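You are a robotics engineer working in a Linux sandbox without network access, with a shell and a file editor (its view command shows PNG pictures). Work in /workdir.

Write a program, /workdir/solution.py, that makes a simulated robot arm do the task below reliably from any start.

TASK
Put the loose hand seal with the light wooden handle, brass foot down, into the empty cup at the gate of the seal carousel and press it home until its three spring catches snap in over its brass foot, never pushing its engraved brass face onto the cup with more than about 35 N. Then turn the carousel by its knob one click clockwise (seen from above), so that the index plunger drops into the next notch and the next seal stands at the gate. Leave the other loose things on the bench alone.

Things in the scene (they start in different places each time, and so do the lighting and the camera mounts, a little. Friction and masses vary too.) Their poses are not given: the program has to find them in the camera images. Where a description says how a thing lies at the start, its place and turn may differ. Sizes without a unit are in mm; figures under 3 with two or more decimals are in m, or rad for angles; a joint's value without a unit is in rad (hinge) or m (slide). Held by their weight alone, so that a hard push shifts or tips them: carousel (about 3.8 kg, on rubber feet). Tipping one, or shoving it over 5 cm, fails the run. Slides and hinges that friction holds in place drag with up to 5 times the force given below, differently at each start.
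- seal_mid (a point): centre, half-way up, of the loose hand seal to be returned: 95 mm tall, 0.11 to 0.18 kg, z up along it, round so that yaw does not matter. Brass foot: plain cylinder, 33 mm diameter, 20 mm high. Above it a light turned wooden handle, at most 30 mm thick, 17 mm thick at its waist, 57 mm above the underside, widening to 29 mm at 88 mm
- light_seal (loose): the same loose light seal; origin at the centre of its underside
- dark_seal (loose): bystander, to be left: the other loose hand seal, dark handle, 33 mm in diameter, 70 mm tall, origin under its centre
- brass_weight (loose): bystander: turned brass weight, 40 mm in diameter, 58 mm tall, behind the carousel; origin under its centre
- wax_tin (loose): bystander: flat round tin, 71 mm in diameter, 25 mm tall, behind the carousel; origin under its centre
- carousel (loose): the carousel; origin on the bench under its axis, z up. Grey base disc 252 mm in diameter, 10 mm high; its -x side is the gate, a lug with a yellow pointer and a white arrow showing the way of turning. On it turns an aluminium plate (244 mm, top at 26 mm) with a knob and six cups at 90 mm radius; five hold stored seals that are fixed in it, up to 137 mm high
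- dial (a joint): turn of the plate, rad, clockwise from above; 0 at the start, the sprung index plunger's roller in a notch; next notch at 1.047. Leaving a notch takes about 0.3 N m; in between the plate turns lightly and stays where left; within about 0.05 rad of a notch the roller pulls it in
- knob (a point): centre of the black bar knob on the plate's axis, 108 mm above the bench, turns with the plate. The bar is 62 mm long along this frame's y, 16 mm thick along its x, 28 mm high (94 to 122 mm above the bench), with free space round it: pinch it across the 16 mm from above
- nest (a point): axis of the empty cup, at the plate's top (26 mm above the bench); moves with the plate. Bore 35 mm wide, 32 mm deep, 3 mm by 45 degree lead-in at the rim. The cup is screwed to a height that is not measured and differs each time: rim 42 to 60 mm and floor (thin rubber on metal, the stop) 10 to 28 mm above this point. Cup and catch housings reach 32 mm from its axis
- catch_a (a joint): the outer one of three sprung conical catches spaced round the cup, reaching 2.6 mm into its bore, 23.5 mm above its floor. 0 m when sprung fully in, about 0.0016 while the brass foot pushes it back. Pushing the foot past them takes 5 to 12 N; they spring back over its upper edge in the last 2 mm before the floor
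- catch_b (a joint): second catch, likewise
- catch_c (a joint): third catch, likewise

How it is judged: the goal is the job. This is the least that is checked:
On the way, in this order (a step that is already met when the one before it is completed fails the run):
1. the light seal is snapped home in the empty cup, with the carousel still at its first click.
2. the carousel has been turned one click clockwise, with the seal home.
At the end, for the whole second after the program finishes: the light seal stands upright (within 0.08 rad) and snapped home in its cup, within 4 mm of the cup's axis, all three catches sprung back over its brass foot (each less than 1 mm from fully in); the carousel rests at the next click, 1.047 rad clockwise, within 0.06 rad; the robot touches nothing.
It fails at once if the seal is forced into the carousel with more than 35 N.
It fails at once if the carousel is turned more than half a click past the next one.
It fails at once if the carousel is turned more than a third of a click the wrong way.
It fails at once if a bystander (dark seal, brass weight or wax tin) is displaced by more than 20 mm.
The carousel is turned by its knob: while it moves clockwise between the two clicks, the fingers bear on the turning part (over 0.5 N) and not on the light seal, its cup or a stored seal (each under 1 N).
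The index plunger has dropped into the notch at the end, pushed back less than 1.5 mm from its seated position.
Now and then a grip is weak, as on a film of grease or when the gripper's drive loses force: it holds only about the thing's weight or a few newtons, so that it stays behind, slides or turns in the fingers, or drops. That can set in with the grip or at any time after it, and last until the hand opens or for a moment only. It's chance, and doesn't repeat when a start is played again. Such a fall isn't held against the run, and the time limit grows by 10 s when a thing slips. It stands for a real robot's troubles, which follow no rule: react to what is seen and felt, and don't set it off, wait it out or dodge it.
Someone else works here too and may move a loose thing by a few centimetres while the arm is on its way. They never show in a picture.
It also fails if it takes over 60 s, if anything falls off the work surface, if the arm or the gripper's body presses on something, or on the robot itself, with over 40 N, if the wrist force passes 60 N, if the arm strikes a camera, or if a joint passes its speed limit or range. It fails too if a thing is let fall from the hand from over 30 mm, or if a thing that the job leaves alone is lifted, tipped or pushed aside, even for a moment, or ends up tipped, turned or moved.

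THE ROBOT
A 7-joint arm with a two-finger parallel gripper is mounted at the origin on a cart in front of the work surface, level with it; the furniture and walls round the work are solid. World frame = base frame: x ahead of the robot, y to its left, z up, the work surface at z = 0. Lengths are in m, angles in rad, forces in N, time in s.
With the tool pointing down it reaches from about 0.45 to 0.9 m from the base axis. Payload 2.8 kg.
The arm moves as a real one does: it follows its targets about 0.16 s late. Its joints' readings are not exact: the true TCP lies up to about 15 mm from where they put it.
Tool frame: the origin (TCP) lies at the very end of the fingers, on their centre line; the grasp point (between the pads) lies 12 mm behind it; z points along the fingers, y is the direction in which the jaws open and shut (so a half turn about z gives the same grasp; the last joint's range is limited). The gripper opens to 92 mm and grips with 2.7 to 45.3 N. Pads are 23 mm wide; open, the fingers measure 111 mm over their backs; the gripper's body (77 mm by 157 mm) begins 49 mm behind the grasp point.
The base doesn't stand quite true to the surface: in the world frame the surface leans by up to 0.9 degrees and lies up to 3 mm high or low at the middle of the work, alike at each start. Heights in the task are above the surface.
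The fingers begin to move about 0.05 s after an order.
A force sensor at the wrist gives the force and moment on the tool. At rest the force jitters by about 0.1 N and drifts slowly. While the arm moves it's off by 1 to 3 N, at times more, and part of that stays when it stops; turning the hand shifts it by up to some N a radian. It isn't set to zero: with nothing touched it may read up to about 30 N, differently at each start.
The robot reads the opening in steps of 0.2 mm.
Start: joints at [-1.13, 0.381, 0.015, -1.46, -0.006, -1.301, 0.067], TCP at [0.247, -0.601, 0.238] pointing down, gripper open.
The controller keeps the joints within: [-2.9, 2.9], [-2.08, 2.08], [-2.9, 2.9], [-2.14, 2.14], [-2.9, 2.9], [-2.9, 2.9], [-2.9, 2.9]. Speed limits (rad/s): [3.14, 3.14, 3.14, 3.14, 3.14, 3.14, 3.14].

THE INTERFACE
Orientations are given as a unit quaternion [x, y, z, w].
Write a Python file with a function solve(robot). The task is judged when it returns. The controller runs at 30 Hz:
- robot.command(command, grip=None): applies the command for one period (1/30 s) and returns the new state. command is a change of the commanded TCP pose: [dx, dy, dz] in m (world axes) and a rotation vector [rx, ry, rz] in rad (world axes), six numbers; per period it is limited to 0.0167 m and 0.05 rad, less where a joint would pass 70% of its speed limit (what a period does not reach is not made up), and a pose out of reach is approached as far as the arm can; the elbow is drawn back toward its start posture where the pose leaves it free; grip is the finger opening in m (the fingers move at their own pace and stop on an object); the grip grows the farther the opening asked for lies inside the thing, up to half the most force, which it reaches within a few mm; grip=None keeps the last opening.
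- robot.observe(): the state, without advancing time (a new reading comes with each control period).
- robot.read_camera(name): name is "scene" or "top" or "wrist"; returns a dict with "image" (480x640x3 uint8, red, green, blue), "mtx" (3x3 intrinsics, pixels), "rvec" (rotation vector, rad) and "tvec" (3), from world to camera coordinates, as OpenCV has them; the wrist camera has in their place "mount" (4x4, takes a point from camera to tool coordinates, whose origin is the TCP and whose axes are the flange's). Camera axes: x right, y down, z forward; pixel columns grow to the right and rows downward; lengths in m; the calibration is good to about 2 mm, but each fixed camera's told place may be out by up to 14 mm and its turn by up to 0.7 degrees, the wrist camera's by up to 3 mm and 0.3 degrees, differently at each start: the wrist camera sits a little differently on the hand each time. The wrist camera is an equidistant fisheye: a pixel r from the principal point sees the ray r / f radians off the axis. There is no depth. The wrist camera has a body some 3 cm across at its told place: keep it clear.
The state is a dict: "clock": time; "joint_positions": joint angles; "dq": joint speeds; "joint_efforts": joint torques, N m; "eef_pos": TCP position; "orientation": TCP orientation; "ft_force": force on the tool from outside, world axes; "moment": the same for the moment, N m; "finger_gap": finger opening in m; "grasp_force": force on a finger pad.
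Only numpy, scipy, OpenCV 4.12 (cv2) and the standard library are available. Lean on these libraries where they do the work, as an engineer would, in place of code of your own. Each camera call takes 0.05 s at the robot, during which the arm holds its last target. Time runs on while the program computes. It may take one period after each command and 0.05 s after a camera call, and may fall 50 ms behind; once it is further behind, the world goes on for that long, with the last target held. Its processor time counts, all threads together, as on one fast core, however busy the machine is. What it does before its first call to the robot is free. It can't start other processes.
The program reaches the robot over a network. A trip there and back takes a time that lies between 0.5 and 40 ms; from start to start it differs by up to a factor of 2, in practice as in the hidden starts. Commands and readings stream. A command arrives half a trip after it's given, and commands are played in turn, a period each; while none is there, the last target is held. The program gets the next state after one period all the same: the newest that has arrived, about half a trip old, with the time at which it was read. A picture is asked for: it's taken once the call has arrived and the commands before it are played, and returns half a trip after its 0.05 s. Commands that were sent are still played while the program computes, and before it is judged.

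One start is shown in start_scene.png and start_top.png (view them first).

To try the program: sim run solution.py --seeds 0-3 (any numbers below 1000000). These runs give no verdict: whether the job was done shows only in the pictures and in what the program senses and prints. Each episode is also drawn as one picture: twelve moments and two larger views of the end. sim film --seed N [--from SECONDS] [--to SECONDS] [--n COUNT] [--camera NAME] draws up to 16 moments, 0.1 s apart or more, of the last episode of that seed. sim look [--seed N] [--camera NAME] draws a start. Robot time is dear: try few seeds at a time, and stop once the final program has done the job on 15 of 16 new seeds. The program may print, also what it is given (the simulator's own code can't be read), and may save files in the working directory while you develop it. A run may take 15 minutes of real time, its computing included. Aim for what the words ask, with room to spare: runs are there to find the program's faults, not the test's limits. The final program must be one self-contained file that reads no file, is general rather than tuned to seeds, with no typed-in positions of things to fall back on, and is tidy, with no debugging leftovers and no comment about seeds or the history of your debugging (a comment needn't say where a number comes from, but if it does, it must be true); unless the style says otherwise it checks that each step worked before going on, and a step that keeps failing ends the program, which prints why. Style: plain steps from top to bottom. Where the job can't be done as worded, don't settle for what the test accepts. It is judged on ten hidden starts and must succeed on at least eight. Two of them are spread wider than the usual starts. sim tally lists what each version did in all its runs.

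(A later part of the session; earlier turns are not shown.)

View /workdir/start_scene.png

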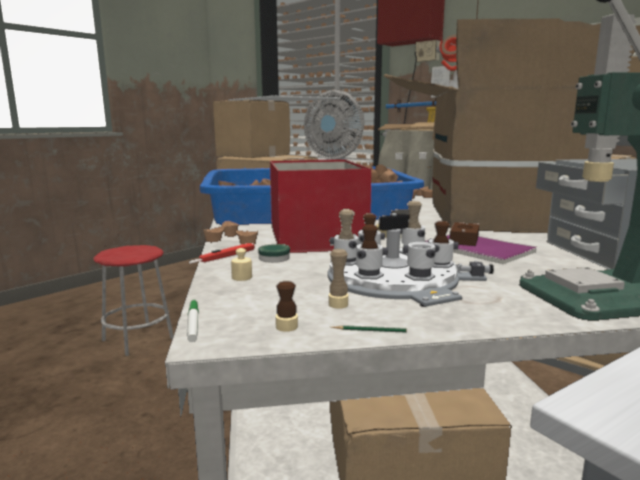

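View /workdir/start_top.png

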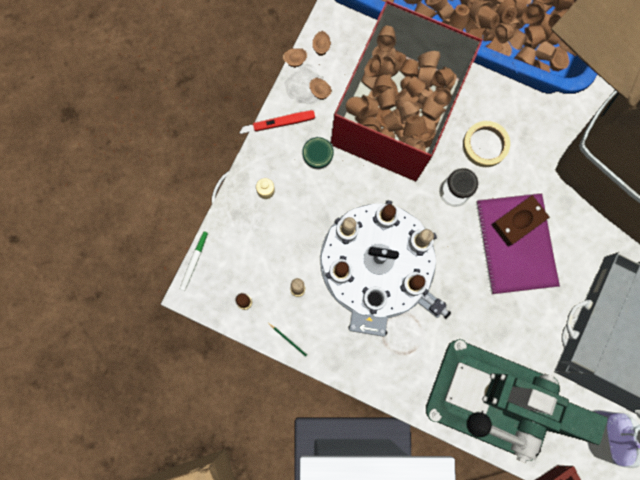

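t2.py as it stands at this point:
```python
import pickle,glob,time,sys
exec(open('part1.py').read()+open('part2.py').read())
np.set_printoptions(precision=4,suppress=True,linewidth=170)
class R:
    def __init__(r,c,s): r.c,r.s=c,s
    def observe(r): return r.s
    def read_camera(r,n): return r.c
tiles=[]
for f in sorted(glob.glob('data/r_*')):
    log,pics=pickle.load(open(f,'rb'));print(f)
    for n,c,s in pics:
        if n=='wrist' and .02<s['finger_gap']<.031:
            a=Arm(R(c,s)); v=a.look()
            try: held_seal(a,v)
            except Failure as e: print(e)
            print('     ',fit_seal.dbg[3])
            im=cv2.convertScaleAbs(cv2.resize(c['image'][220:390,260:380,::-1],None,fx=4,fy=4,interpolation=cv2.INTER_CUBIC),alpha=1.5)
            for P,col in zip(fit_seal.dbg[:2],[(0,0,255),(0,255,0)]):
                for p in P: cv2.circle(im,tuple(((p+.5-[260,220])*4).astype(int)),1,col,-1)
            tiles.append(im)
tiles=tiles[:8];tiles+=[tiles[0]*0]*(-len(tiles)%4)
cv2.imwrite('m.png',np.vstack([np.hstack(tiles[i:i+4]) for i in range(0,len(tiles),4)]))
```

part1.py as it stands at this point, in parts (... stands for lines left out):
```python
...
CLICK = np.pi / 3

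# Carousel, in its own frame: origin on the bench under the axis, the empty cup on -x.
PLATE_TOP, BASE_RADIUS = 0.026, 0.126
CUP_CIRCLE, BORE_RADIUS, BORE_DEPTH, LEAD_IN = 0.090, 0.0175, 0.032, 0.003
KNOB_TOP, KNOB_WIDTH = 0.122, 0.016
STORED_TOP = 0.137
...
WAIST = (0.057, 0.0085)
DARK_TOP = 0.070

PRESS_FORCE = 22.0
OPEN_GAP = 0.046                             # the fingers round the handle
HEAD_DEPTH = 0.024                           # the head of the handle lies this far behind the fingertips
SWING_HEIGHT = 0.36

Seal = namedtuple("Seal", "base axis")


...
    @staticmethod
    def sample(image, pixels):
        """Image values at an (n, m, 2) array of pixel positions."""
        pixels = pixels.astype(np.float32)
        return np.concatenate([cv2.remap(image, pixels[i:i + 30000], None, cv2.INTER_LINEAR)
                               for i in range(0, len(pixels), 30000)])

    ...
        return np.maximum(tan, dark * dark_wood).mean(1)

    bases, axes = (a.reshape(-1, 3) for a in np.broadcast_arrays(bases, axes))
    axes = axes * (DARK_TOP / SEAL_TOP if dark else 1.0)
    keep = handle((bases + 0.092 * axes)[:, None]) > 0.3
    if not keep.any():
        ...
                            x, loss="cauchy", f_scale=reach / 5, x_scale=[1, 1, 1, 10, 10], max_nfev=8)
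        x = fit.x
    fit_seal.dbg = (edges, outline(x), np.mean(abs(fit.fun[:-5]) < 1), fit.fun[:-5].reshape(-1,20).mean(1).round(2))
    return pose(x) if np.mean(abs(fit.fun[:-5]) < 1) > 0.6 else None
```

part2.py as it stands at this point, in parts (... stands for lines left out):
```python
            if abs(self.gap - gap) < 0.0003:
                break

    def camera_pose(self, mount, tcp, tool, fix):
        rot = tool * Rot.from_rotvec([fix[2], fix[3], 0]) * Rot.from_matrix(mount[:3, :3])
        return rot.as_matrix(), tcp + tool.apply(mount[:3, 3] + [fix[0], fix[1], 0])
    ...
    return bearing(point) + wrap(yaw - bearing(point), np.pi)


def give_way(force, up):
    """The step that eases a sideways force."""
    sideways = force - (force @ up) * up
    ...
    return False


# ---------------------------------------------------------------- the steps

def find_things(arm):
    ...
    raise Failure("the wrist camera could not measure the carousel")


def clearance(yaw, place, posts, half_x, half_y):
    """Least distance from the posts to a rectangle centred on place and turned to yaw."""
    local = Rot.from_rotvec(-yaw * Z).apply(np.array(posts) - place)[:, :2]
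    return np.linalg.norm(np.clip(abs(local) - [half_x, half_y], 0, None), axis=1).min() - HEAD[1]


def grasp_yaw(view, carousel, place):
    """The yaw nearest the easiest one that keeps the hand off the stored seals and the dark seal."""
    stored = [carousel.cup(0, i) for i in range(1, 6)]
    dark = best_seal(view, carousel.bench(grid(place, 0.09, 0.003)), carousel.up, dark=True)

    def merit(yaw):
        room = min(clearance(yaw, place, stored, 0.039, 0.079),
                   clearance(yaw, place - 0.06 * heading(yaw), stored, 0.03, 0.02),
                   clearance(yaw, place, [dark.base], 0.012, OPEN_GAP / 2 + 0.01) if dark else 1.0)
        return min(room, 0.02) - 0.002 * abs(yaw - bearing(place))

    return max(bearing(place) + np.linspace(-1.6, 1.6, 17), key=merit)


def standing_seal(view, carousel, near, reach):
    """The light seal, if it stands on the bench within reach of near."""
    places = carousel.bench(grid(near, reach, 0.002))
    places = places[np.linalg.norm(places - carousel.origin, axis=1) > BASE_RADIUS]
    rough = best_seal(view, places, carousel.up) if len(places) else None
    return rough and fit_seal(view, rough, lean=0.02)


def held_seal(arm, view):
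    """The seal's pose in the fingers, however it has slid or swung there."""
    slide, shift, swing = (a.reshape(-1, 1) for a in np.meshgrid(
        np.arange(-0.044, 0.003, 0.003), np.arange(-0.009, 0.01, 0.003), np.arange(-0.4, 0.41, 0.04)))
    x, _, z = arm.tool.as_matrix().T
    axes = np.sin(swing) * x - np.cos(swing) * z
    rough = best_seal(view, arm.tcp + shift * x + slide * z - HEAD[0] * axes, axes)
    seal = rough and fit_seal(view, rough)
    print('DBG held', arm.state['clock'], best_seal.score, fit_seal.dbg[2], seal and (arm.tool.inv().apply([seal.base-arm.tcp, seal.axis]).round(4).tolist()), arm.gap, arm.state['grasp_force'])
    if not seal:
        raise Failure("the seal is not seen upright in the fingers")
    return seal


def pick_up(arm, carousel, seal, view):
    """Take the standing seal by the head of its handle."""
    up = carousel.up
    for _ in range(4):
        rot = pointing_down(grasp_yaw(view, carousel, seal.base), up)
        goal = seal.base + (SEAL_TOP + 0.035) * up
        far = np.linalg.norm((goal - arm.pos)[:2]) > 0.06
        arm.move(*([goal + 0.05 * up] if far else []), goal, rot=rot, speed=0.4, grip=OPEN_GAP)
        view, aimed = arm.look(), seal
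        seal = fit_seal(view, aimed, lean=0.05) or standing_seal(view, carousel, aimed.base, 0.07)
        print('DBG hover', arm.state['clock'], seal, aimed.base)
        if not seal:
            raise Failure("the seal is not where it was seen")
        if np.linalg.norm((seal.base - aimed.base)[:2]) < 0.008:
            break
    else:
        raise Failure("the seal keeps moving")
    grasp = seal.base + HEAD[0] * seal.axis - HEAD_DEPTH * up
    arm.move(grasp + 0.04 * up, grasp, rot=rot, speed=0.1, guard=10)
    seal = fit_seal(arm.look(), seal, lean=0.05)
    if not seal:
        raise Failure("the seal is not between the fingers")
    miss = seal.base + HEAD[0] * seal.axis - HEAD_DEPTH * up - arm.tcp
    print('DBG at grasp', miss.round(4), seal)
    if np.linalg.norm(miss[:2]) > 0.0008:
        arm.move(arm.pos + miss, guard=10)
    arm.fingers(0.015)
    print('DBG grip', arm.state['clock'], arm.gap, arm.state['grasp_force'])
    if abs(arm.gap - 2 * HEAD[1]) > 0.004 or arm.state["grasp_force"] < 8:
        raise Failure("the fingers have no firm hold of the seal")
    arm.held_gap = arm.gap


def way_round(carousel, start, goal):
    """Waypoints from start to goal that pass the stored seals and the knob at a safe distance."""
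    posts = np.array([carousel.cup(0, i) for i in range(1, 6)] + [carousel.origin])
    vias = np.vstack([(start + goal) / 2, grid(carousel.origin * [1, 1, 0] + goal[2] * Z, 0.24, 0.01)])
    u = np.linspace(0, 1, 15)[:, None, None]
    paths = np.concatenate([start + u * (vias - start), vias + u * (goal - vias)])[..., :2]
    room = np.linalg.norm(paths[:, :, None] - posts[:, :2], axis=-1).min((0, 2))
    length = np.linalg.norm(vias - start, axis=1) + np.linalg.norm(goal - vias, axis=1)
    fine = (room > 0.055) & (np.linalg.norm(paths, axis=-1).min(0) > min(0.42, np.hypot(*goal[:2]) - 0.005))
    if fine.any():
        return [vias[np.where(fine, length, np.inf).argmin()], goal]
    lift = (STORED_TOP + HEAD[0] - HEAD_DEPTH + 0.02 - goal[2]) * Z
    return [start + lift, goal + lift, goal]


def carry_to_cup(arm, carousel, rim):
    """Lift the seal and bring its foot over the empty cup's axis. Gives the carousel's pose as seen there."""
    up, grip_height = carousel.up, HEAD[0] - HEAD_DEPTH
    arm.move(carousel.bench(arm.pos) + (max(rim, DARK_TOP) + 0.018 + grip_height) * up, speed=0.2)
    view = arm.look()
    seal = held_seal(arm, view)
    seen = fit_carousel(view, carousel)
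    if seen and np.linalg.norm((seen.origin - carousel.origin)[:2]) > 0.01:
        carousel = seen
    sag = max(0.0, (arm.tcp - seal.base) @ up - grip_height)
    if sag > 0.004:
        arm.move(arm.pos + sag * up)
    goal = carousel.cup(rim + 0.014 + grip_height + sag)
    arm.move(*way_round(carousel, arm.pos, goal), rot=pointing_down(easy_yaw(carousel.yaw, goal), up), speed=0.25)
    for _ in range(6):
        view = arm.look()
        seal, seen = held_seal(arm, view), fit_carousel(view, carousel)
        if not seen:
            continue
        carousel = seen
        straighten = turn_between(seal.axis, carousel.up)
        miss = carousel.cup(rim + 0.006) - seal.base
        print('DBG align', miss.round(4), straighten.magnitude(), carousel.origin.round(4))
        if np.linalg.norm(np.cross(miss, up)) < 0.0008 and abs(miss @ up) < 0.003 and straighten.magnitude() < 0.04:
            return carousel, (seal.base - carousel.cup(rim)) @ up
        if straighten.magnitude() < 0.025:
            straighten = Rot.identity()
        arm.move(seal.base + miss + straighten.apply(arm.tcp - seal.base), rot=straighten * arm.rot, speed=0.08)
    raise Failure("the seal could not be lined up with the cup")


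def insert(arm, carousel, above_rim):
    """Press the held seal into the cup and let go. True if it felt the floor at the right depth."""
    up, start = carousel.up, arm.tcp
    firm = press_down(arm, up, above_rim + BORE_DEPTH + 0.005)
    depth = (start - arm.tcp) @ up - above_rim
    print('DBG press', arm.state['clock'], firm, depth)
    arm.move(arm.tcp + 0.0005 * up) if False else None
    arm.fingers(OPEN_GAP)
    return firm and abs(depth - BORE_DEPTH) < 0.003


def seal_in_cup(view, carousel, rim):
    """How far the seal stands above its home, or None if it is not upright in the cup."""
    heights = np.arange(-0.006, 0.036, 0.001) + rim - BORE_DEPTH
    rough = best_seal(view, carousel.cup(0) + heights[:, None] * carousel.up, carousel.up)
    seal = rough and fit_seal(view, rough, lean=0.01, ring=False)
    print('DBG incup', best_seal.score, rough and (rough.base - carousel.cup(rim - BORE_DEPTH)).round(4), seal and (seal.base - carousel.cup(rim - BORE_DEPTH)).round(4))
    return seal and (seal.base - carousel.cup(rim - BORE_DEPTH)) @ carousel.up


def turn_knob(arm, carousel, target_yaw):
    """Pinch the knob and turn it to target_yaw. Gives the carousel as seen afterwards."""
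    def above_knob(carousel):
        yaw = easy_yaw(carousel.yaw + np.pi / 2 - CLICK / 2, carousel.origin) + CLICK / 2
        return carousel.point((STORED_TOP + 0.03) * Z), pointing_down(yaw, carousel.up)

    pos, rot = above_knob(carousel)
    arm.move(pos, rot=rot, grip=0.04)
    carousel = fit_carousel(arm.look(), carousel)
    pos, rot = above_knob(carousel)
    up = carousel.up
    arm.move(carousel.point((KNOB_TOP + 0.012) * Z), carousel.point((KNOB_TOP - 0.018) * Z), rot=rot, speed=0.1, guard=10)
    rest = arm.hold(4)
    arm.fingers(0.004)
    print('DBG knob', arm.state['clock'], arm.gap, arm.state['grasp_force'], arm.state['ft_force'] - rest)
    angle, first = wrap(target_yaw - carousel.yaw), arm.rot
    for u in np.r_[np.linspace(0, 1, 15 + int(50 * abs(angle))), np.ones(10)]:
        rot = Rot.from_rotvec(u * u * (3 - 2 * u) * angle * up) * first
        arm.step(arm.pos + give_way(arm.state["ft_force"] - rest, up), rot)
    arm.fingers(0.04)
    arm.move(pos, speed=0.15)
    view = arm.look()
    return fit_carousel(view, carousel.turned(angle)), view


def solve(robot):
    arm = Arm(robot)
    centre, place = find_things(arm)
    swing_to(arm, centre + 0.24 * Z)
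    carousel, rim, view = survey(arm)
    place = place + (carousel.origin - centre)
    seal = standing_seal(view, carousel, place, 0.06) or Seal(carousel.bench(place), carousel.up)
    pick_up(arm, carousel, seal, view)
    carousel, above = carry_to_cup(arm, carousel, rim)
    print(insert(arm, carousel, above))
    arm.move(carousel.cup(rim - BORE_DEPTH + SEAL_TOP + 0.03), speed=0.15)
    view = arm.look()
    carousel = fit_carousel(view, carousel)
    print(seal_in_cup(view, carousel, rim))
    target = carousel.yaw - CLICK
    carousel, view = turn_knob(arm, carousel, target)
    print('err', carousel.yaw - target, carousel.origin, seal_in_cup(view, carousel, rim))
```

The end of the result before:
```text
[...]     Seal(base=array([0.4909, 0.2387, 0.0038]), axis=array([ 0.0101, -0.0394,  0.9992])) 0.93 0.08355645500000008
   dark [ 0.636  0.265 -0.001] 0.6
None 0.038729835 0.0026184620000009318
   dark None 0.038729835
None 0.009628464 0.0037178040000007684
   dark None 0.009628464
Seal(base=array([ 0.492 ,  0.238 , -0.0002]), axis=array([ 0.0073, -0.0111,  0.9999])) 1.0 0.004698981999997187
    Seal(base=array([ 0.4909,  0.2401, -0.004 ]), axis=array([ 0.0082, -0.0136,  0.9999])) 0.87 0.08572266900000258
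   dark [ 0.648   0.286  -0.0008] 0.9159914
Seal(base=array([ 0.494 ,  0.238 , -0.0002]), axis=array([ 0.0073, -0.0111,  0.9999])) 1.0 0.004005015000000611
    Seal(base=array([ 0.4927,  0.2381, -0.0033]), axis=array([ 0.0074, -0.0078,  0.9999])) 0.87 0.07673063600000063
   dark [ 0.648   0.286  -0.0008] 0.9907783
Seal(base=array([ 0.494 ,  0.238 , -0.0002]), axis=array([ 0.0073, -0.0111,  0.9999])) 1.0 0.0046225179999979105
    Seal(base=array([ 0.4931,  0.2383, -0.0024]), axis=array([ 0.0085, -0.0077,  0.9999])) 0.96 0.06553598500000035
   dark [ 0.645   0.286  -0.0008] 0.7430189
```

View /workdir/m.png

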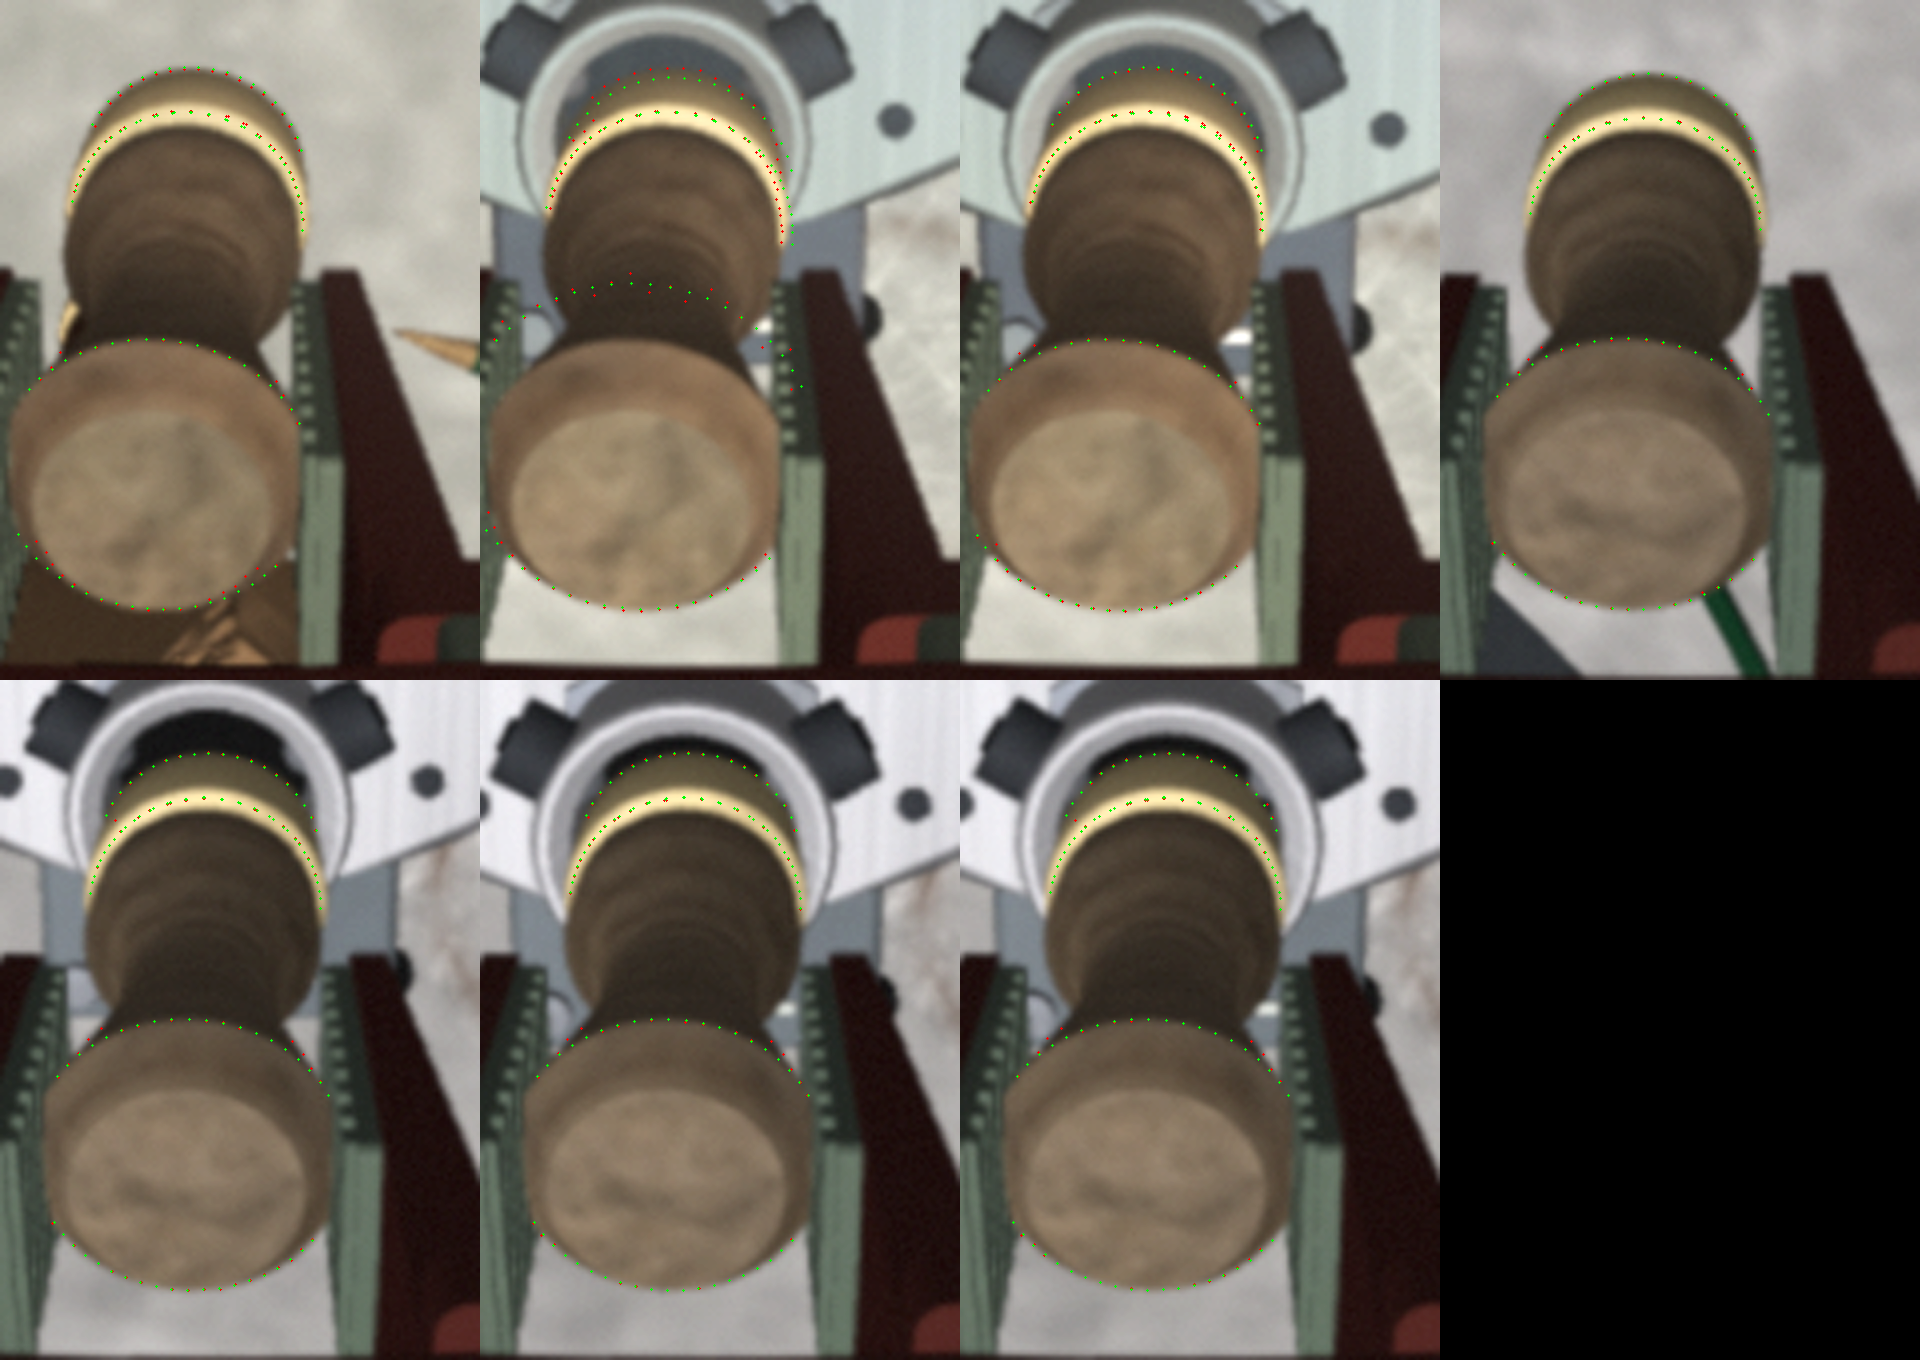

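```bash
cd /workdir; python3 - <<'E'
s=open('part1.py').read()
s=s.replace("< 1) > 0.6 else None","< 1) > 0.72 else None")
open('part1.py','w').write(s)
s=open('part2.py').read()
a=s.index('def give_way'); b=s.index('# ---------------------------------------------------------------- the steps')
s=s[:a]+'''def give_way(force):
    """The step that eases an unwanted force."""
    return unit(force) * np.clip(np.linalg.norm(force) - 2.0, 0, 10) * YIELD_RATE / 30


def press_down(arm, up, travel, limit=PRESS_FORCE):
    """Feed down until the force nears limit, then ease off. Gives the way gone, or None if nothing resisted."""
    rest, start, firm = arm.hold(4), arm.tcp, 0
    for _ in range(120 + int(30 * travel / FEED_SPEED)):
        force = arm.state["ft_force"] - rest
        push, gone = force @ up, (start - arm.tcp) @ up
        firm = firm + 1 if push > 0.8 * limit else 0
        if firm >= 4 or gone > travel:
            break
        speed = np.clip(YIELD_RATE * (PRESS_FORCE - push), -0.02, FEED_SPEED)
        arm.step(arm.pos - up * speed / 30 + give_way(force - push * up), arm.rot)
    print('DBG press', arm.state['clock'], firm, round(gone, 4), force.round(1))
    arm.move(arm.pos + max(0.0, (arm.tcp - arm.pos) @ up) * up)
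    return gone if firm >= 4 else None


'''+s[b:]
a=s.index('def clearance')
s=s[:a]+'''def clearance(yaw, place, posts, half_x, half_y):
    """Least distance from the posts' axes to a rectangle centred on place and turned to yaw."""
    local = Rot.from_rotvec(-yaw * Z).apply(np.array(posts) - place)[:, :2]
    return np.linalg.norm(np.clip(abs(local) - [half_x, half_y], 0, None), axis=1).min()


def grasp_yaw(view, carousel, place):
    """The yaw nearest the easiest one that keeps the hand off the carousel and the dark seal."""
    cups = [carousel.cup(0, i) for i in range(6)]
    dark = best_seal(view, carousel.bench(grid(place, 0.09, 0.003)), carousel.up, dark=True)
    fingers = 0.012, OPEN_GAP / 2 + 0.01

    def merit(yaw):
        room = min(clearance(yaw, place, cups[1:], 0.039, 0.079) - HEAD[1],
                   clearance(yaw, place - 0.06 * heading(yaw), cups[1:], 0.03, 0.02) - HEAD[1],
                   clearance(yaw, place, cups, *fingers) - CUP_REACH,
                   clearance(yaw, place, [dark.base], *fingers) - HEAD[1] if dark else 1.0)
        return min(room, 0.02) - 0.002 * abs(yaw - bearing(place))

    return max(bearing(place) + np.linspace(-1.6, 1.6, 17), key=merit)


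def standing_seal(view, carousel, near, reach):
    """The light seal, if it stands on the bench within reach of near."""
    places = carousel.bench(grid(near, reach, 0.002))
    rough = best_seal(view, places[np.linalg.norm(places - carousel.origin, axis=1) > BASE_RADIUS], carousel.up)
    return rough and fit_seal(view, rough, lean=0.05)


def seal_in_cup(view, carousel, rim):
    """The light seal, if it stands in the cup at any depth."""
    for height in np.arange(0, 0.03, 0.006) + rim - BORE_DEPTH:
        guess = Seal(carousel.cup(height), carousel.up)
        seal = best_seal(view, *guess) and fit_seal(view, guess, lean=0.01, foot=False)
        if seal and np.linalg.norm(np.cross(seal.base - guess.base, carousel.up)) < 0.006:
            print('DBG incup', best_seal.score, fit_seal.dbg[2], (seal.base - carousel.cup(rim - BORE_DEPTH)).round(4))
            return seal
    return None


def seal_on_carousel(view, carousel, rim):
    """The light seal, if it is perched on the cup's rim or stands on the plate or the gate."""
    leanings = unit(grid(carousel.up, 0.3, 0.1))
    rough = best_seal(view, grid(carousel.cup(rim - 0.002), 0.014, 0.002)[:, None], leanings)
    for level in (PLATE_TOP, BASE_TOP):
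        places = carousel.bench(grid(carousel.origin, 0.17, 0.003))
        free = np.min([np.linalg.norm(places - carousel.cup(0, i), axis=1) for i in range(6)], axis=0) > 0.04
        seal = rough and fit_seal(view, rough)
        if seal:
            return seal
        rough = best_seal(view, places[free] + level * carousel.up, carousel.up)
    return rough and fit_seal(view, rough)


def lying_seal(view, carousel, near, reach):
    """The light seal, if it lies on the bench within reach of near."""
    heads = carousel.bench(grid(near, reach, 0.004)) + HEAD[1] * carousel.up
    heads = heads[(np.linalg.norm(heads - carousel.origin, axis=1) > BASE_RADIUS)
                  & (view.colours(heads[:, None])[0][:, 0] > 0.5)]
    axes = heading(np.linspace(-np.pi, np.pi, 60, endpoint=False))
    seal = best_seal(view, heads[:, None] - HEAD[0] * axes, axes)
    if seal:
        axes = heading(bearing(seal.axis) + np.linspace(-0.12, 0.12, 13))
        seal = best_seal(view, grid(seal.base + HEAD[0] * seal.axis, 0.006, 0.001)[:, None] - HEAD[0] * axes, axes)
    return seal


def held_seal(arm, view):
    """The seal's pose in the fingers, however it has slid or swung there."""
    x, _, z = arm.tool.as_matrix().T
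    seal = fit_seal(view, Seal(arm.tcp + GRIP_HEIGHT * z, -z))
    shift, swing = (a.reshape(-1, 1) for a in np.meshgrid(np.arange(-0.01, 0.011, 0.002), np.arange(-0.4, 0.41, 0.03)))
    axes = np.sin(swing) * x - np.cos(swing) * z
    for slide in (0, 0.006, 0.012, 0.018, 0.024, -0.006, -0.012):
        if not seal:
            rough = best_seal(view, arm.tcp + shift * x + (slide - HEAD_DEPTH) * z - HEAD[0] * axes, axes)
            seal = rough and fit_seal(view, rough)
    print('DBG held', arm.state['clock'], fit_seal.dbg[2], seal and (arm.tool.inv().apply([seal.base-arm.tcp, seal.axis]).round(4).tolist()), arm.gap, round(arm.state['grasp_force'],1))
    if not seal:
        raise Failure("the seal is not seen upright in the fingers")
    return seal


def pick_up(arm, carousel, seal, view):
    """Take the standing seal by the head of its handle. Gives the place where it stood."""
    up = carousel.up
    for _ in range(4):
        rot = pointing_down(grasp_yaw(view, carousel, seal.base), up)
        goal = seal.base + (SEAL_TOP + 0.035) * seal.axis
        far = np.linalg.norm((goal - arm.pos)[:2]) > 0.06
        arm.move(*([goal + 0.05 * up] if far else []), goal, rot=rot, speed=0.4, grip=OPEN_GAP)
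        view, aimed = arm.look(), seal
        seal = fit_seal(view, aimed) or standing_seal(view, carousel, aimed.base, 0.08)
        print('DBG hover', arm.state['clock'], fit_seal.dbg[2], seal and (seal.base.round(4), (seal.base - aimed.base).round(4)))
        if not seal:
            raise Failure("the seal is not where it was seen")
        if np.linalg.norm((seal.base - aimed.base)[:2]) < 0.009:
            break
    else:
        raise Failure("the seal keeps moving")
    grasp = seal.base + HEAD[0] * seal.axis - HEAD_DEPTH * up
    arm.move(grasp + 0.04 * up, grasp, speed=0.1, guard=10)
    seal = fit_seal(arm.look(), seal)
    if not seal:
        raise Failure("the seal is not between the fingers")
    miss = seal.base + HEAD[0] * seal.axis - HEAD_DEPTH * up - arm.tcp
    print('DBG at grasp', miss.round(4), fit_seal.dbg[2])
    if np.linalg.norm(miss[:2]) > 0.001:
        arm.move(arm.pos + miss, guard=10)
    arm.pinch(2 * HEAD[1], OPEN_GAP)
    arm.held_gap = arm.gap
    return seal.base


def way_round(carousel, start, goal):
    """Waypoints from start to goal that pass the stored seals and the knob at a safe distance."""
    posts = np.array([carousel.cup(0, i) for i in range(1, 6)] + [carousel.origin])
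    vias = np.vstack([(start + goal) / 2, grid(carousel.origin * [1, 1, 0] + goal[2] * Z, 0.24, 0.015)])
    u = np.linspace(0, 1, 15)[:, None, None]
    paths = np.concatenate([start + u * (vias - start), vias + u * (goal - vias)])[..., :2]
    room = np.linalg.norm(paths[:, :, None] - posts[:, :2], axis=-1).min((0, 2))
    length = np.linalg.norm(vias - start, axis=1) + np.linalg.norm(goal - vias, axis=1)
    fine = (room > 0.055) & (np.linalg.norm(paths, axis=-1).min(0) > min(0.42, np.hypot(*goal[:2]) - 0.005))
    if fine.any():
        return [vias[np.where(fine, length, np.inf).argmin()], goal]
    height = max(start[2], goal[2]) + STORED_TOP - DARK_TOP
    return [np.r_[start[:2], height], np.r_[goal[:2], height], goal]


def carry_to_cup(arm, carousel, rim):
    """Lift the seal and bring it over the empty cup."""
    up = carousel.up
    foot_height = max(rim, DARK_TOP) + 0.016
    arm.move(carousel.bench(arm.pos) + (foot_height + GRIP_HEIGHT) * up, speed=0.2)
    view = arm.look()
    sag = max(0.0, (arm.tcp - held_seal(arm, view).base) @ up - GRIP_HEIGHT)
    if sag > 0.004:
        arm.move(arm.pos + sag * up)
    seen = fit_carousel(view, carousel)
    if seen and np.linalg.norm((seen.origin - carousel.origin)[:2]) > 0.012:
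        carousel = seen
    goal = carousel.cup(foot_height + GRIP_HEIGHT + sag)
    arm.move(*way_round(carousel, arm.pos, goal), rot=pointing_down(easy_yaw(carousel.yaw, goal), up), speed=0.25)


def insert(arm, carousel, rim):
    """Line the foot up with the bore, press it in and let go. True if the floor was felt at its depth."""
    for _ in range(6):
        view = arm.look()
        seal, seen = held_seal(arm, view), fit_carousel(view, carousel)
        if not seen:
            continue
        carousel, up = seen, seen.up
        straighten = turn_between(seal.axis, up)
        miss = carousel.cup(rim + 0.005) - seal.base
        print('DBG align', miss.round(4), round(straighten.magnitude(), 3), carousel.origin.round(4))
        if np.linalg.norm(np.cross(miss, up)) < 0.001 and abs(miss @ up) < 0.003 and straighten.magnitude() < 0.04:
            break
        if straighten.magnitude() < 0.025:
            straighten = Rot.identity()
        shift = miss + straighten.apply(arm.tcp - seal.base) - (arm.tcp - seal.base)
        arm.move(arm.pos + shift - 0.6 * min(0.0, shift @ up) * up, arm.pos + shift, rot=straighten * arm.rot, speed=0.08)
    else:
        raise Failure("the seal could not be lined up with the cup")
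    to_floor = (seal.base - carousel.cup(rim - BORE_DEPTH)) @ up
    gone = press_down(arm, up, to_floor + 0.005)
    print('DBG to floor', to_floor)
    arm.fingers(OPEN_GAP)
    return gone is not None and abs(gone - to_floor) < 0.003


def push_home(arm, carousel, rim, seal):
    """Press the seal that stands in the cup home with the shut fingertips. True if the floor was felt."""
    up = carousel.up
    top = seal.base + SEAL_TOP * up
    arm.move(top + 0.025 * up, grip=0.0)
    arm.fingers(0.0)
    arm.move(top + 0.007 * up, speed=0.05, guard=10)
    to_floor = (arm.tcp - carousel.cup(rim - BORE_DEPTH + SEAL_TOP)) @ up
    gone = press_down(arm, up, to_floor + 0.008)
    print('DBG to floor', to_floor)
    arm.move(arm.pos + 0.01 * up)
    return gone is not None and abs(gone - to_floor) < 0.006


def stand_up(arm, carousel, seal):
    """Raise a toppled seal's head in a light pinch, so that it pivots up onto its foot."""
    up = carousel.up
    for _ in range(2):
        head = seal.base + HEAD[0] * seal.axis
        arm.move(head + 0.13 * up, rot=pointing_down(easy_yaw(bearing(seal.axis), head), up), grip=OPEN_GAP)
        aimed, seal = seal, lying_seal(arm.look(), carousel, head, 0.08)
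        print('DBG lying', arm.state['clock'], best_seal.score, seal)
        if not seal:
            raise Failure("the toppled seal is not where it was seen")
        if np.linalg.norm(seal.base - aimed.base) < 0.012:
            break
    tip = seal.base + HEAD[0] * seal.axis - 0.009 * up
    arm.move(tip + 0.05 * up, tip, rot=pointing_down(easy_yaw(bearing(seal.axis), tip), up), speed=0.12, guard=10)
    opening = 2 * HEAD[1] + 0.004
    arm.fingers(opening)
    while arm.state["grasp_force"] < PIVOT_GRIP and opening > 0.02:
        opening -= 0.0002
        arm.hold(1, opening)
    edge = seal.base - FOOT_RADIUS * up
    lever = arm.pos + 0.009 * up - edge
    hinge = unit(np.cross(seal.axis, up))
    arm.move(*[edge + Rot.from_rotvec(a * hinge).apply(lever) - 0.009 * up for a in np.linspace(0.2, np.pi / 2, 8)], speed=0.12)
    print('DBG stood', arm.state['clock'], arm.gap, arm.state['grasp_force'])
    arm.fingers(0.07)


def let_go(arm, carousel, place):
    """After a failed step: set the seal down at place if it is still held, and open the hand."""
    if arm.held_gap:
        above = place * [1, 1, 0] + max(arm.pos[2], place[2] + GRIP_HEIGHT) * Z
        try:
            if np.linalg.norm(above - arm.pos) > 0.02:
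                arm.move(*way_round(carousel, arm.pos, above), speed=0.25)
            arm.move(place + (GRIP_HEIGHT + 0.02) * carousel.up, speed=0.1, guard=6)
            press_down(arm, carousel.up, 0.024, limit=5.0)
        except Failure as why:
            print("While setting the seal down,", why)
    arm.fingers(OPEN_GAP)


def search(arm, carousel, rim):
    """Look for the seal from above where the hand is, then further round. Gives it and the picture."""
    here = arm.pos * [1, 1, 0]
    arm.move(here + max(arm.pos[2], 0.2) * Z, grip=0.08)
    across = heading(bearing(here) + np.pi / 2)
    for spot in (here, 0.85 * here + 0.1 * across, 0.85 * here - 0.1 * across, carousel.origin):
        spot = max(np.hypot(*spot[:2]), 0.42) * heading(bearing(spot))
        arm.move(spot + 0.26 * Z, rot=pointing_down(bearing(spot), carousel.up))
        view = arm.look()
        seal = (seal_in_cup(view, carousel, rim) or standing_seal(view, carousel, spot, 0.25)
                or seal_on_carousel(view, carousel, rim) or lying_seal(view, carousel, spot, 0.3))
        print('DBG search', arm.state['clock'], best_seal.score, seal)
        if seal:
            return seal, view
    raise Failure("the light seal is nowhere the hand can take it from")


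def check_cup(arm, carousel, rim):
    """Look into the cup from above. Gives the carousel and the seal in the cup, if there is one."""
    goal = carousel.cup(rim - BORE_DEPTH + SEAL_TOP + 0.045)
    arm.move(np.r_[arm.pos[:2], max(arm.pos[2], goal[2] - 0.01)], goal,
             rot=pointing_down(easy_yaw(carousel.yaw, goal), carousel.up), speed=0.2, grip=OPEN_GAP)
    view = arm.look()
    carousel = fit_carousel(view, carousel) or carousel
    return carousel, seal_in_cup(view, carousel, rim)


def return_seal(arm, carousel, rim, seal, view):
    """Get the seal home in the cup, from wherever a slip leaves it. Gives the carousel's pose."""
    for _ in range(6):
        place = seal.base
        try:
            felt_floor = False
            if seal.axis @ carousel.up < 0.5:
                stand_up(arm, carousel, seal)
                seal, view = search(arm, carousel, rim)
                continue
            if np.linalg.norm(seal.base - carousel.cup(rim - 0.018)) > 0.015:
                place = pick_up(arm, carousel, seal, view)
                carry_to_cup(arm, carousel, rim)
                felt_floor = insert(arm, carousel, rim)
            for pushes in range(3):
                carousel, seal = check_cup(arm, carousel, rim)
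                if not seal:
                    raise Failure("the seal is not in the cup")
                proud = (seal.base - carousel.cup(rim - BORE_DEPTH)) @ carousel.up
                if felt_floor and proud < 0.005:
                    return carousel
                if pushes < 2:
                    felt_floor = push_home(arm, carousel, rim, seal)
            raise Failure("the seal does not go home")
        except Failure as why:
            print(f"{arm.state['clock']:.1f} s: {why}; looking for it again")
            let_go(arm, carousel, place)
            seal, view = search(arm, carousel, rim)
    raise Failure("the seal could not be brought home in six tries")


def turn_knob(arm, carousel, angle):
    """Pinch the knob from above and turn it by angle, giving way to any other force."""
    up = carousel.up
    arm.move(carousel.point((KNOB_TOP + 0.012) * Z), carousel.point((KNOB_TOP - 0.018) * Z),
             rot=knob_grasp(carousel), speed=0.1, guard=10)
    rest = arm.hold(4)
    arm.pinch(KNOB_WIDTH, KNOB_GAP)
    first = arm.rot
    for u in np.r_[np.linspace(0, 1, 15 + int(50 * abs(angle))), np.ones(8)]:
        arm.step(arm.pos + give_way(arm.state["ft_force"] - rest), Rot.from_rotvec(u * u * (3 - 2 * u) * angle * up) * first)
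        if arm.gap > KNOB_WIDTH + 0.004:
            raise Failure("the knob twists the fingers apart")


def knob_grasp(carousel):
    """Tool orientation with the jaws across the knob and room to turn a click."""
    return pointing_down(easy_yaw(carousel.yaw + np.pi / 2 - CLICK / 2, carousel.origin) + CLICK / 2, carousel.up)


def index_carousel(arm, carousel):
    """Turn the plate one click clockwise. Gives its pose and the last picture."""
    target = carousel.yaw - CLICK
    arm.move(carousel.point((STORED_TOP + 0.04) * Z), rot=knob_grasp(carousel), grip=KNOB_GAP)
    for tries in range(5):
        view = arm.look()
        seen = fit_carousel(view, carousel)
        if not seen:
            arm.move(arm.pos + 0.02 * Z)
            continue
        carousel, left = seen, wrap(target - seen.yaw)
        print('DBG left', arm.state['clock'], round(left, 4), carousel.origin.round(4))
        if abs(left) < 0.02:
            return carousel, view
        if tries == 4:
            break
        try:
            turn_knob(arm, carousel, left)
        except Failure as why:
            print(f"{arm.state['clock']:.1f} s: {why}; taking it again")
        arm.fingers(KNOB_GAP)
        arm.move(arm.pos + 0.03 * carousel.up, carousel.point((STORED_TOP + 0.04) * Z), speed=0.15)
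    raise Failure("the carousel does not come to the next click")


def solve(robot):
    arm = Arm(robot)
    try:
        centre, place = find_things(arm)
        swing_to(arm, centre + 0.24 * Z)
        carousel, rim, view = survey(arm)
        place = carousel.bench(place + carousel.origin - centre)
        seal = standing_seal(view, carousel, place, 0.07) or Seal(place, carousel.up)

        carousel = return_seal(arm, carousel, rim, seal, view)
        print(f"{arm.state['clock']:.1f} s: the seal is home")

        carousel, view = index_carousel(arm, carousel)
        if not seal_in_cup(view, carousel, rim):
            raise Failure("the seal is not seen in its cup after the turn")
        print(f"{arm.state['clock']:.1f} s: the carousel is at the next click")
    except Failure as why:
        print("Stopped:", why)
'''
s=s.replace('''    def camera_pose(''','''    def pinch(self, width, opening):
        """Shut firmly on something of the given width, taking it afresh if the grip is weak."""
        for _ in range(3):
            self.fingers(width - 0.013)
            print('DBG pinch', self.state['clock'], self.gap, round(self.state['grasp_force'], 1))
            if abs(self.gap - width) > 0.005:
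                break
            if self.state["grasp_force"] > 12:
                return
            self.fingers(opening)
        raise Failure("the fingers get no firm hold")

    def camera_pose(''')
open('part2.py','w').write(s)
s=open('part1.py').read()
s=s.replace("PLATE_TOP, BASE_RADIUS = 0.026, 0.126","PLATE_TOP, BASE_TOP, BASE_RADIUS = 0.026, 0.010, 0.126")
s=s.replace("CUP_CIRCLE, BORE_RADIUS, BORE_DEPTH, LEAD_IN = 0.090, 0.0175, 0.032, 0.003","CUP_CIRCLE, CUP_REACH = 0.090, 0.032\nBORE_RADIUS, BORE_DEPTH, LEAD_IN = 0.0175, 0.032, 0.003")
a=s.index("PRESS_FORCE =");b=s.index("Seal = named")
s=s[:a]+'''# Handling.
SWING_HEIGHT = 0.36
OPEN_GAP, KNOB_GAP = 0.046, 0.040            # the fingers round the handle and round the knob
HEAD_DEPTH = 0.024                           # the handle's head is held this far behind the fingertips
GRIP_HEIGHT = HEAD[0] - HEAD_DEPTH
PRESS_FORCE, FEED_SPEED = 22.0, 0.011
YIELD_RATE = 0.0005                          # m/s for each newton of force error
PIVOT_GRIP = 3.0                             # light enough for the seal to swing between the pads

'''+s[b:]
s=s.replace('''        pixels = pixels.astype(np.float32)
''','''        pixels = pixels.astype(np.float32)
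''').replace('''    axes = axes * (DARK_TOP''','''    if not len(bases):
        return None
    axes = axes * (DARK_TOP''')
open('part1.py','w').write(s)
E
python3 t2.py | grep held; rm data/r_*; cat part1.py part2.py tail.py > dev.py; sim run dev.py --seeds 2-7 | cut -c1-220
```

```text
DBG held 12.1083 0.92 [[-0.0003, -0.0021, 0.0634], [-0.0049, -0.0043, -1.0]] 0.026376 22.4
DBG held 15.0833 0.95 [[-0.0003, -0.0022, 0.0631], [-0.0034, -0.004, -1.0]] 0.026376 22.4
DBG held 15.7667 0.95 [[-0.0002, -0.0021, 0.0631], [-0.0045, -0.0049, -1.0]] 0.026376 22.4
DBG held 13.25 0.96 [[-0.0015, 0.0001, 0.0639], [0.0062, 0.0035, -1.0]] 0.026376 22.4
DBG held 15.875 0.95 [[-0.0014, 0.0002, 0.0639], [0.0047, 0.0026, -1.0]] 0.026376 22.4
DBG held 16.5917 0.96 [[-0.0013, 0.0002, 0.0639], [0.0042, 0.003, -1.0]] 0.026376 22.4
DBG held 17.075 0.96 [[-0.0014, 0.0002, 0.0639], [0.0041, 0.0024, -1.0]] 0.026376 22.4
seed 2: ran (33.77 s, 0.62 s of it while the program computed)
  peaks (forces smoothed over 0.04 s; joint_speed as a share of its limit): {'wrist_N': 17.68, 'joint_speed': 0.42}; upsets: ['light_seal was moved 19 mm at 7.5 s']
  printed:
    DBG survey 6.4667 [ 0.0018 -0.0004  0.0003 -0.0012] 0.04395585419405279 [ 0.5323 -0.0054 -0.0054] [ 0.009  -0.0105  0.9999] -0.23367476165243395 [np.float64(0.07775000000000001), np.float64(0.07775000000000001)]
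    DBG hover 8.7917 0.92 (array([ 0.6616,  0.2484, -0.0037]), array([ 0.0185, -0.0123,  0.0021]))
    DBG hover 10.2167 0.96 (array([ 0.661 ,  0.2483, -0.0034]), array([-0.0006, -0.0001,  0.0003]))
    DBG at grasp [0.0002 0.001  0.0006] 0.95
    DBG pinch 12.0 0.026208 22.5
    DBG held 13.6917 0.95 [[0.0006, 0.0, 0.0631], [0.0026, -0.0069, -1.0]] 0.026208 22.5
    DBG held 16.7667 0.96 [[0.0006, 0.0001, 0.063], [0.0015, -0.0071, -1.0]] 0.026208 22.5
    DBG align [ 0.0002 -0.0005 -0.0125] 0.004 [ 0.5328 -0.0051 -0.006 ]
    DBG held 17.6 0.96 [[0.0007, 0.0, 0.063], [0.001, -0.0068, -1.0]] 0.026208 22.5
    DBG align [-0.0003  0.0004 -0.0001] 0.003 [ 0.5328 -0.0048 -0.0058]
    DBG press 22.125 4 0.0368 [-2.7  0.3 18.8]
    DBG to floor 0.037141342407109444
    DBG incup 0.85 1.0 [-0.0015  0.     -0.0007]
    24.1 s: the seal is home
    DBG left 26.4583 -1.0475 [ 0.5324 -0.0051 -0.0052]
    DBG pinch 28.325 0.01596 22.6
    DBG left 32.4167 -0.0006 [ 0.5327 -0.005  -0.0051]
    DBG incup 0.7558382 0.95 [-0.0015  0.0014 -0.0005]
    32.4 s: the carousel is at the next click
    data/r_0.612.pkl_17514
seed 3: ran (33.99 s, 0.48 s of it while the program computed)
  peaks (forces smoothed over 0.04 s; joint_speed as a share of its limit): {'wrist_N': 17.45, 'joint_speed': 0.42}; upsets: ['light_seal was moved 25 mm at 7.1 s']
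  printed:
    DBG survey 6.575 [-0.0008  0.0004 -0.0015  0.0004] 0.039806922860122995 [ 0.5153  0.0792 -0.0027] [ 0.0044 -0.0097  0.9999] 0.1604639190818191 [np.float64(0.069), np.float64(0.069)]
    DBG hover 8.725 0.92 (array([ 0.4896,  0.3475, -0.0013]), array([-0.0092,  0.0194, -0.0007]))
    DBG hover 9.5 0.93 (array([ 0.49  ,  0.3465, -0.0011]), array([ 0.0004, -0.001 ,  0.0002]))
    DBG at grasp [-0.0007  0.0031  0.0013] 0.95
    DBG pinch 12.4333 0.026543999999999998 22.2
    DBG held 13.5583 0.95 [[-0.0008, 0.0008, 0.0641], [0.0086, -0.0068, -0.9999]] 0.026543999999999998 22.2
    DBG held 16.2083 0.95 [[-0.0008, 0.0007, 0.0641], [0.0069, -0.0064, -1.0]] 0.026543999999999998 22.3
    DBG align [ 0.0008  0.001  -0.0128] 0.007 [ 0.5158  0.0795 -0.003 ]
    DBG held 16.9833 0.94 [[-0.0008, 0.0007, 0.0641], [0.0066, -0.0065, -1.0]] 0.026543999999999998 22.3
    DBG align [-0.      0.0003 -0.0001] 0.008 [ 0.5158  0.0797 -0.0029]
    DBG press 21.4833 4 0.0371 [-1.9 -0.4 18.7]
    DBG to floor 0.03712166776462043
    DBG incup 0.85 1.0 [-0.0002 -0.0004 -0.0006]
    23.5 s: the seal is home
    DBG left 25.825 -1.0479 [ 0.5158  0.0793 -0.0026]
    DBG pinch 27.6917 0.01596 22.6
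    DBG left 32.6417 -0.0005 [ 0.5156  0.0792 -0.0025]
    DBG incup 0.7803464 0.875 [-0.0008  0.0001 -0.0006]
    32.6 s: the carousel is at the next click
    data/r_0.607.pkl_17506
seed 4: ran (33.44 s, 0.42 s of it while the program computed)
  peaks (forces smoothed over 0.04 s; joint_speed as a share of its limit): {'wrist_N': 17.42, 'joint_speed': 0.43}
  printed:
    DBG survey 6.4917 [-0.0013  0.0002 -0.0016  0.0005] 0.05148649106361347 [ 0.5225  0.0127 -0.0074] [ 0.0088 -0.0095  0.9999] -0.23806917359133292 [np.float64(0.07850000000000001), np.float64(0.07875000000000001)]
    DBG hover 9.0083 0.9 (array([ 0.5654,  0.2211, -0.0055]), array([ 0.0029, -0.0024,  0.0011]))
    DBG at grasp [0.0011 0.0007 0.0013] 0.94
    DBG pinch 11.6667 0.025703999999999998 22.5
    DBG held 12.8833 0.97 [[-0.0012, 0.0005, 0.0649], [-0.0, -0.0083, -1.0]] 0.025703999999999998 22.5
    DBG held 15.5833 0.97 [[-0.0011, 0.0005, 0.0647], [-0.0008, -0.0094, -1.0]] 0.025703999999999998 22.5
    DBG align [ 0.0013  0.0006 -0.0118] 0.009 [ 0.5231  0.0131 -0.0076]
    DBG held 16.3083 0.97 [[-0.0011, 0.0005, 0.0648], [-0.0015, -0.0094, -1.0]] 0.025703999999999998 22.5
    DBG align [-0.0008  0.0005 -0.0004] 0.008 [ 0.5229  0.0134 -0.0077]
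    DBG press 20.8417 4 0.0379 [-2.2  0.1 19. ]
    DBG to floor 0.037442374309009235
    DBG incup 0.85 1.0 [-0.0009 -0.0005 -0.0017]
    22.8 s: the seal is home
    DBG left 25.1083 -1.0474 [ 0.5226  0.0129 -0.0071]
    DBG pinch 27.0083 0.01596 22.6
    DBG left 31.9667 -0.0013 [ 0.5226  0.0129 -0.0071]
    DBG incup 0.7503243 0.975 [-0.0014  0.0005 -0.0011]
    32.0 s: the carousel is at the next click
    data/r_0.619.pkl_17510
seed 5: ran (33.79 s, 0.31 s of it while the program computed)
  peaks (forces smoothed over 0.04 s; joint_speed as a share of its limit): {'wrist_N': 17.06, 'joint_speed': 0.41}
  printed:
    DBG survey 6.8583 [-0.0025  0.      0.0009 -0.0016] 0.03525113136063851 [ 0.6032  0.0267 -0.0059] [ 0.009  -0.0099  0.9999] -0.0788103042317524 [np.float64(0.06875), np.float64(0.06875)]
    DBG hover 9.35 0.91 (array([ 0.4629,  0.3171, -0.0034]), array([ 0.0026, -0.0016, -0.0029]))
    DBG at grasp [0.0013 0.0011 0.0015] 0.95
    DBG pinch 11.8417 0.026376 22.3
    DBG held 13.1583 0.97 [[-0.0013, 0.0009, 0.0644], [0.0017, -0.0091, -1.0]] 0.026376 22.4
    DBG held 16.0167 0.98 [[-0.0013, 0.0009, 0.0649], [-0.0004, -0.0091, -1.0]] 0.026376 22.4
    DBG align [ 0.0015  0.0012 -0.0121] 0.009 [ 0.6035  0.027  -0.0061]
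    DBG held 17.0667 0.98 [[-0.0013, 0.0009, 0.0649], [-0.0006, -0.0091, -1.0]] 0.026376 22.4
    DBG align [ 0.0003 -0.      0.0008] 0.01 [ 0.6036  0.0271 -0.0061]
    DBG press 21.8667 4 0.0365 [-2.   0.2 17.6]
    DBG to floor 0.036229754114020976
    DBG incup 0.814271 1.0 [-0.0009 -0.0002 -0.001 ]
    23.9 s: the seal is home
    DBG left 26.375 -1.0475 [ 0.6035  0.0271 -0.0058]
    DBG pinch 28.3083 0.01596 22.6
    DBG left 32.425 -0.0007 [ 0.6036  0.0268 -0.0055]
    DBG incup 0.77057254 0.975 [-0.0012  0.0007 -0.0011]
    32.4 s: the carousel is at the next click
    data/r_0.613.pkl_17505
seed 6: ran (33.12 s, 0.31 s of it while the program computed)
  peaks (forces smoothed over 0.04 s; joint_speed as a share of its limit): {'wrist_N': 17.72, 'joint_speed': 0.41}
  printed:
    DBG survey 6.9167 [-0.001  -0.0002 -0.0007  0.0015] 0.03734601262778346 [ 0.5862  0.0576 -0.0023] [ 0.0079 -0.0091  0.9999] -0.004509816288284166 [np.float64(0.08575000000000002), np.float64(0.08550000000000002)]
    DBG hover 9.325 0.87 (array([ 5.053e-01,  3.368e-01, -4.000e-04]), array([ 0.0035, -0.0013, -0.0029]))
    DBG at grasp [0.0012 0.0012 0.002 ] 0.96
    DBG pinch 11.8833 0.026879999999999998 22.6
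    DBG held 13.2333 0.99 [[-0.0014, 0.0009, 0.0649], [0.001, -0.0078, -1.0]] 0.026879999999999998 22.7
    DBG held 15.25 0.97 [[-0.0014, 0.0009, 0.0648], [0.0009, -0.0081, -1.0]] 0.026879999999999998 22.6
    DBG align [ 0.0013  0.002  -0.0116] 0.007 [ 0.5863  0.0586 -0.0027]
    DBG held 16.3083 0.96 [[-0.0013, 0.0009, 0.0648], [-0.0002, -0.0084, -1.0]] 0.026879999999999998 22.6
    DBG align [ 0.     -0.0004  0.001 ] 0.008 [ 0.5865  0.0581 -0.0023]
    DBG press 21.275 4 0.0371 [-2.5 -0.3 18.6]
    DBG to floor 0.03602175099778898
    DBG incup 0.85 1.0 [-0.0005  0.0004 -0.0015]
    23.4 s: the seal is home
    DBG left 25.775 -1.048 [ 0.5865  0.0579 -0.0022]
    DBG pinch 27.675 0.01596 22.6
    DBG left 31.7667 -0.0026 [ 0.5865  0.0576 -0.0018]
    DBG incup 0.75 0.975 [-0.0004  0.0008 -0.0014]
    31.8 s: the carousel is at the next click
    data/r_0.604.pkl_17579
seed 7: ran (32.5 s, 0.48 s of it while the program computed)
  peaks (forces smoothed over 0.04 s; joint_speed as a share of its limit): {'wrist_N': 17.39, 'joint_speed': 0.41}
  printed:
    DBG survey 6.6833 [-0.0003  0.0013  0.0006  0.0008] 0.034979966773136084 [ 0.559  -0.0668 -0.0054] [ 0.0106 -0.0117  0.9999] -0.12202201892491088 [np.float64(0.07300000000000001), np.float64(0.07325000000000001)]
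    DBG hover 8.9583 0.9 (array([ 0.5107,  0.2956, -0.0019]), array([ 0.0058,  0.0014, -0.0013]))
    DBG at grasp [0.0002 0.0003 0.0008] 0.96
    DBG pinch 11.125 0.026543999999999998 22.3
    DBG held 12.6083 0.97 [[-0.0008, 0.0008, 0.064], [0.0015, -0.0114, -0.9999]] 0.026543999999999998 22.3
    DBG held 15.1417 0.98 [[-0.0008, 0.0008, 0.0638], [0.0019, -0.0116, -0.9999]] 0.026543999999999998 22.3
    DBG align [ 0.0014  0.0024 -0.0112] 0.011 [ 0.5595 -0.0655 -0.0058]
    DBG held 16.1833 0.99 [[-0.0007, 0.0008, 0.0638], [0.0013, -0.0107, -0.9999]] 0.026543999999999998 22.3
    DBG align [-0.0001 -0.0007  0.0005] 0.01 [ 0.5595 -0.0659 -0.0057]
    DBG press 20.85 4 0.0366 [-2.2  0.2 18.9]
    DBG to floor 0.036484921494383156
    DBG incup 0.85 1.0 [-0.0006  0.0008 -0.0015]
    22.8 s: the seal is home
    DBG left 25.1833 -1.0479 [ 0.5592 -0.0664 -0.0052]
    DBG pinch 27.05 0.01596 22.6
    DBG left 31.1417 -0.0015 [ 0.5593 -0.0666 -0.005 ]
    DBG incup 0.75 0.975 [ 0.0001  0.0009 -0.001 ]
    31.1 s: the carousel is at the next click
    data/r_0.602.pkl_17576
seed 2 drawn, picture: /workdir/pics/film_11_2.png
seed 3 drawn, picture: /workdir/pics/film_11_3.png
seed 4 drawn, picture: /workdir/pics/film_11_4.png
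seed 5 drawn, picture: /workdir/pics/film_11_5.png
seed 6 drawn, picture: /workdir/pics/film_11_6.png
seed 7 drawn, picture: /workdir/pics/film_11_7.png
6 run
```

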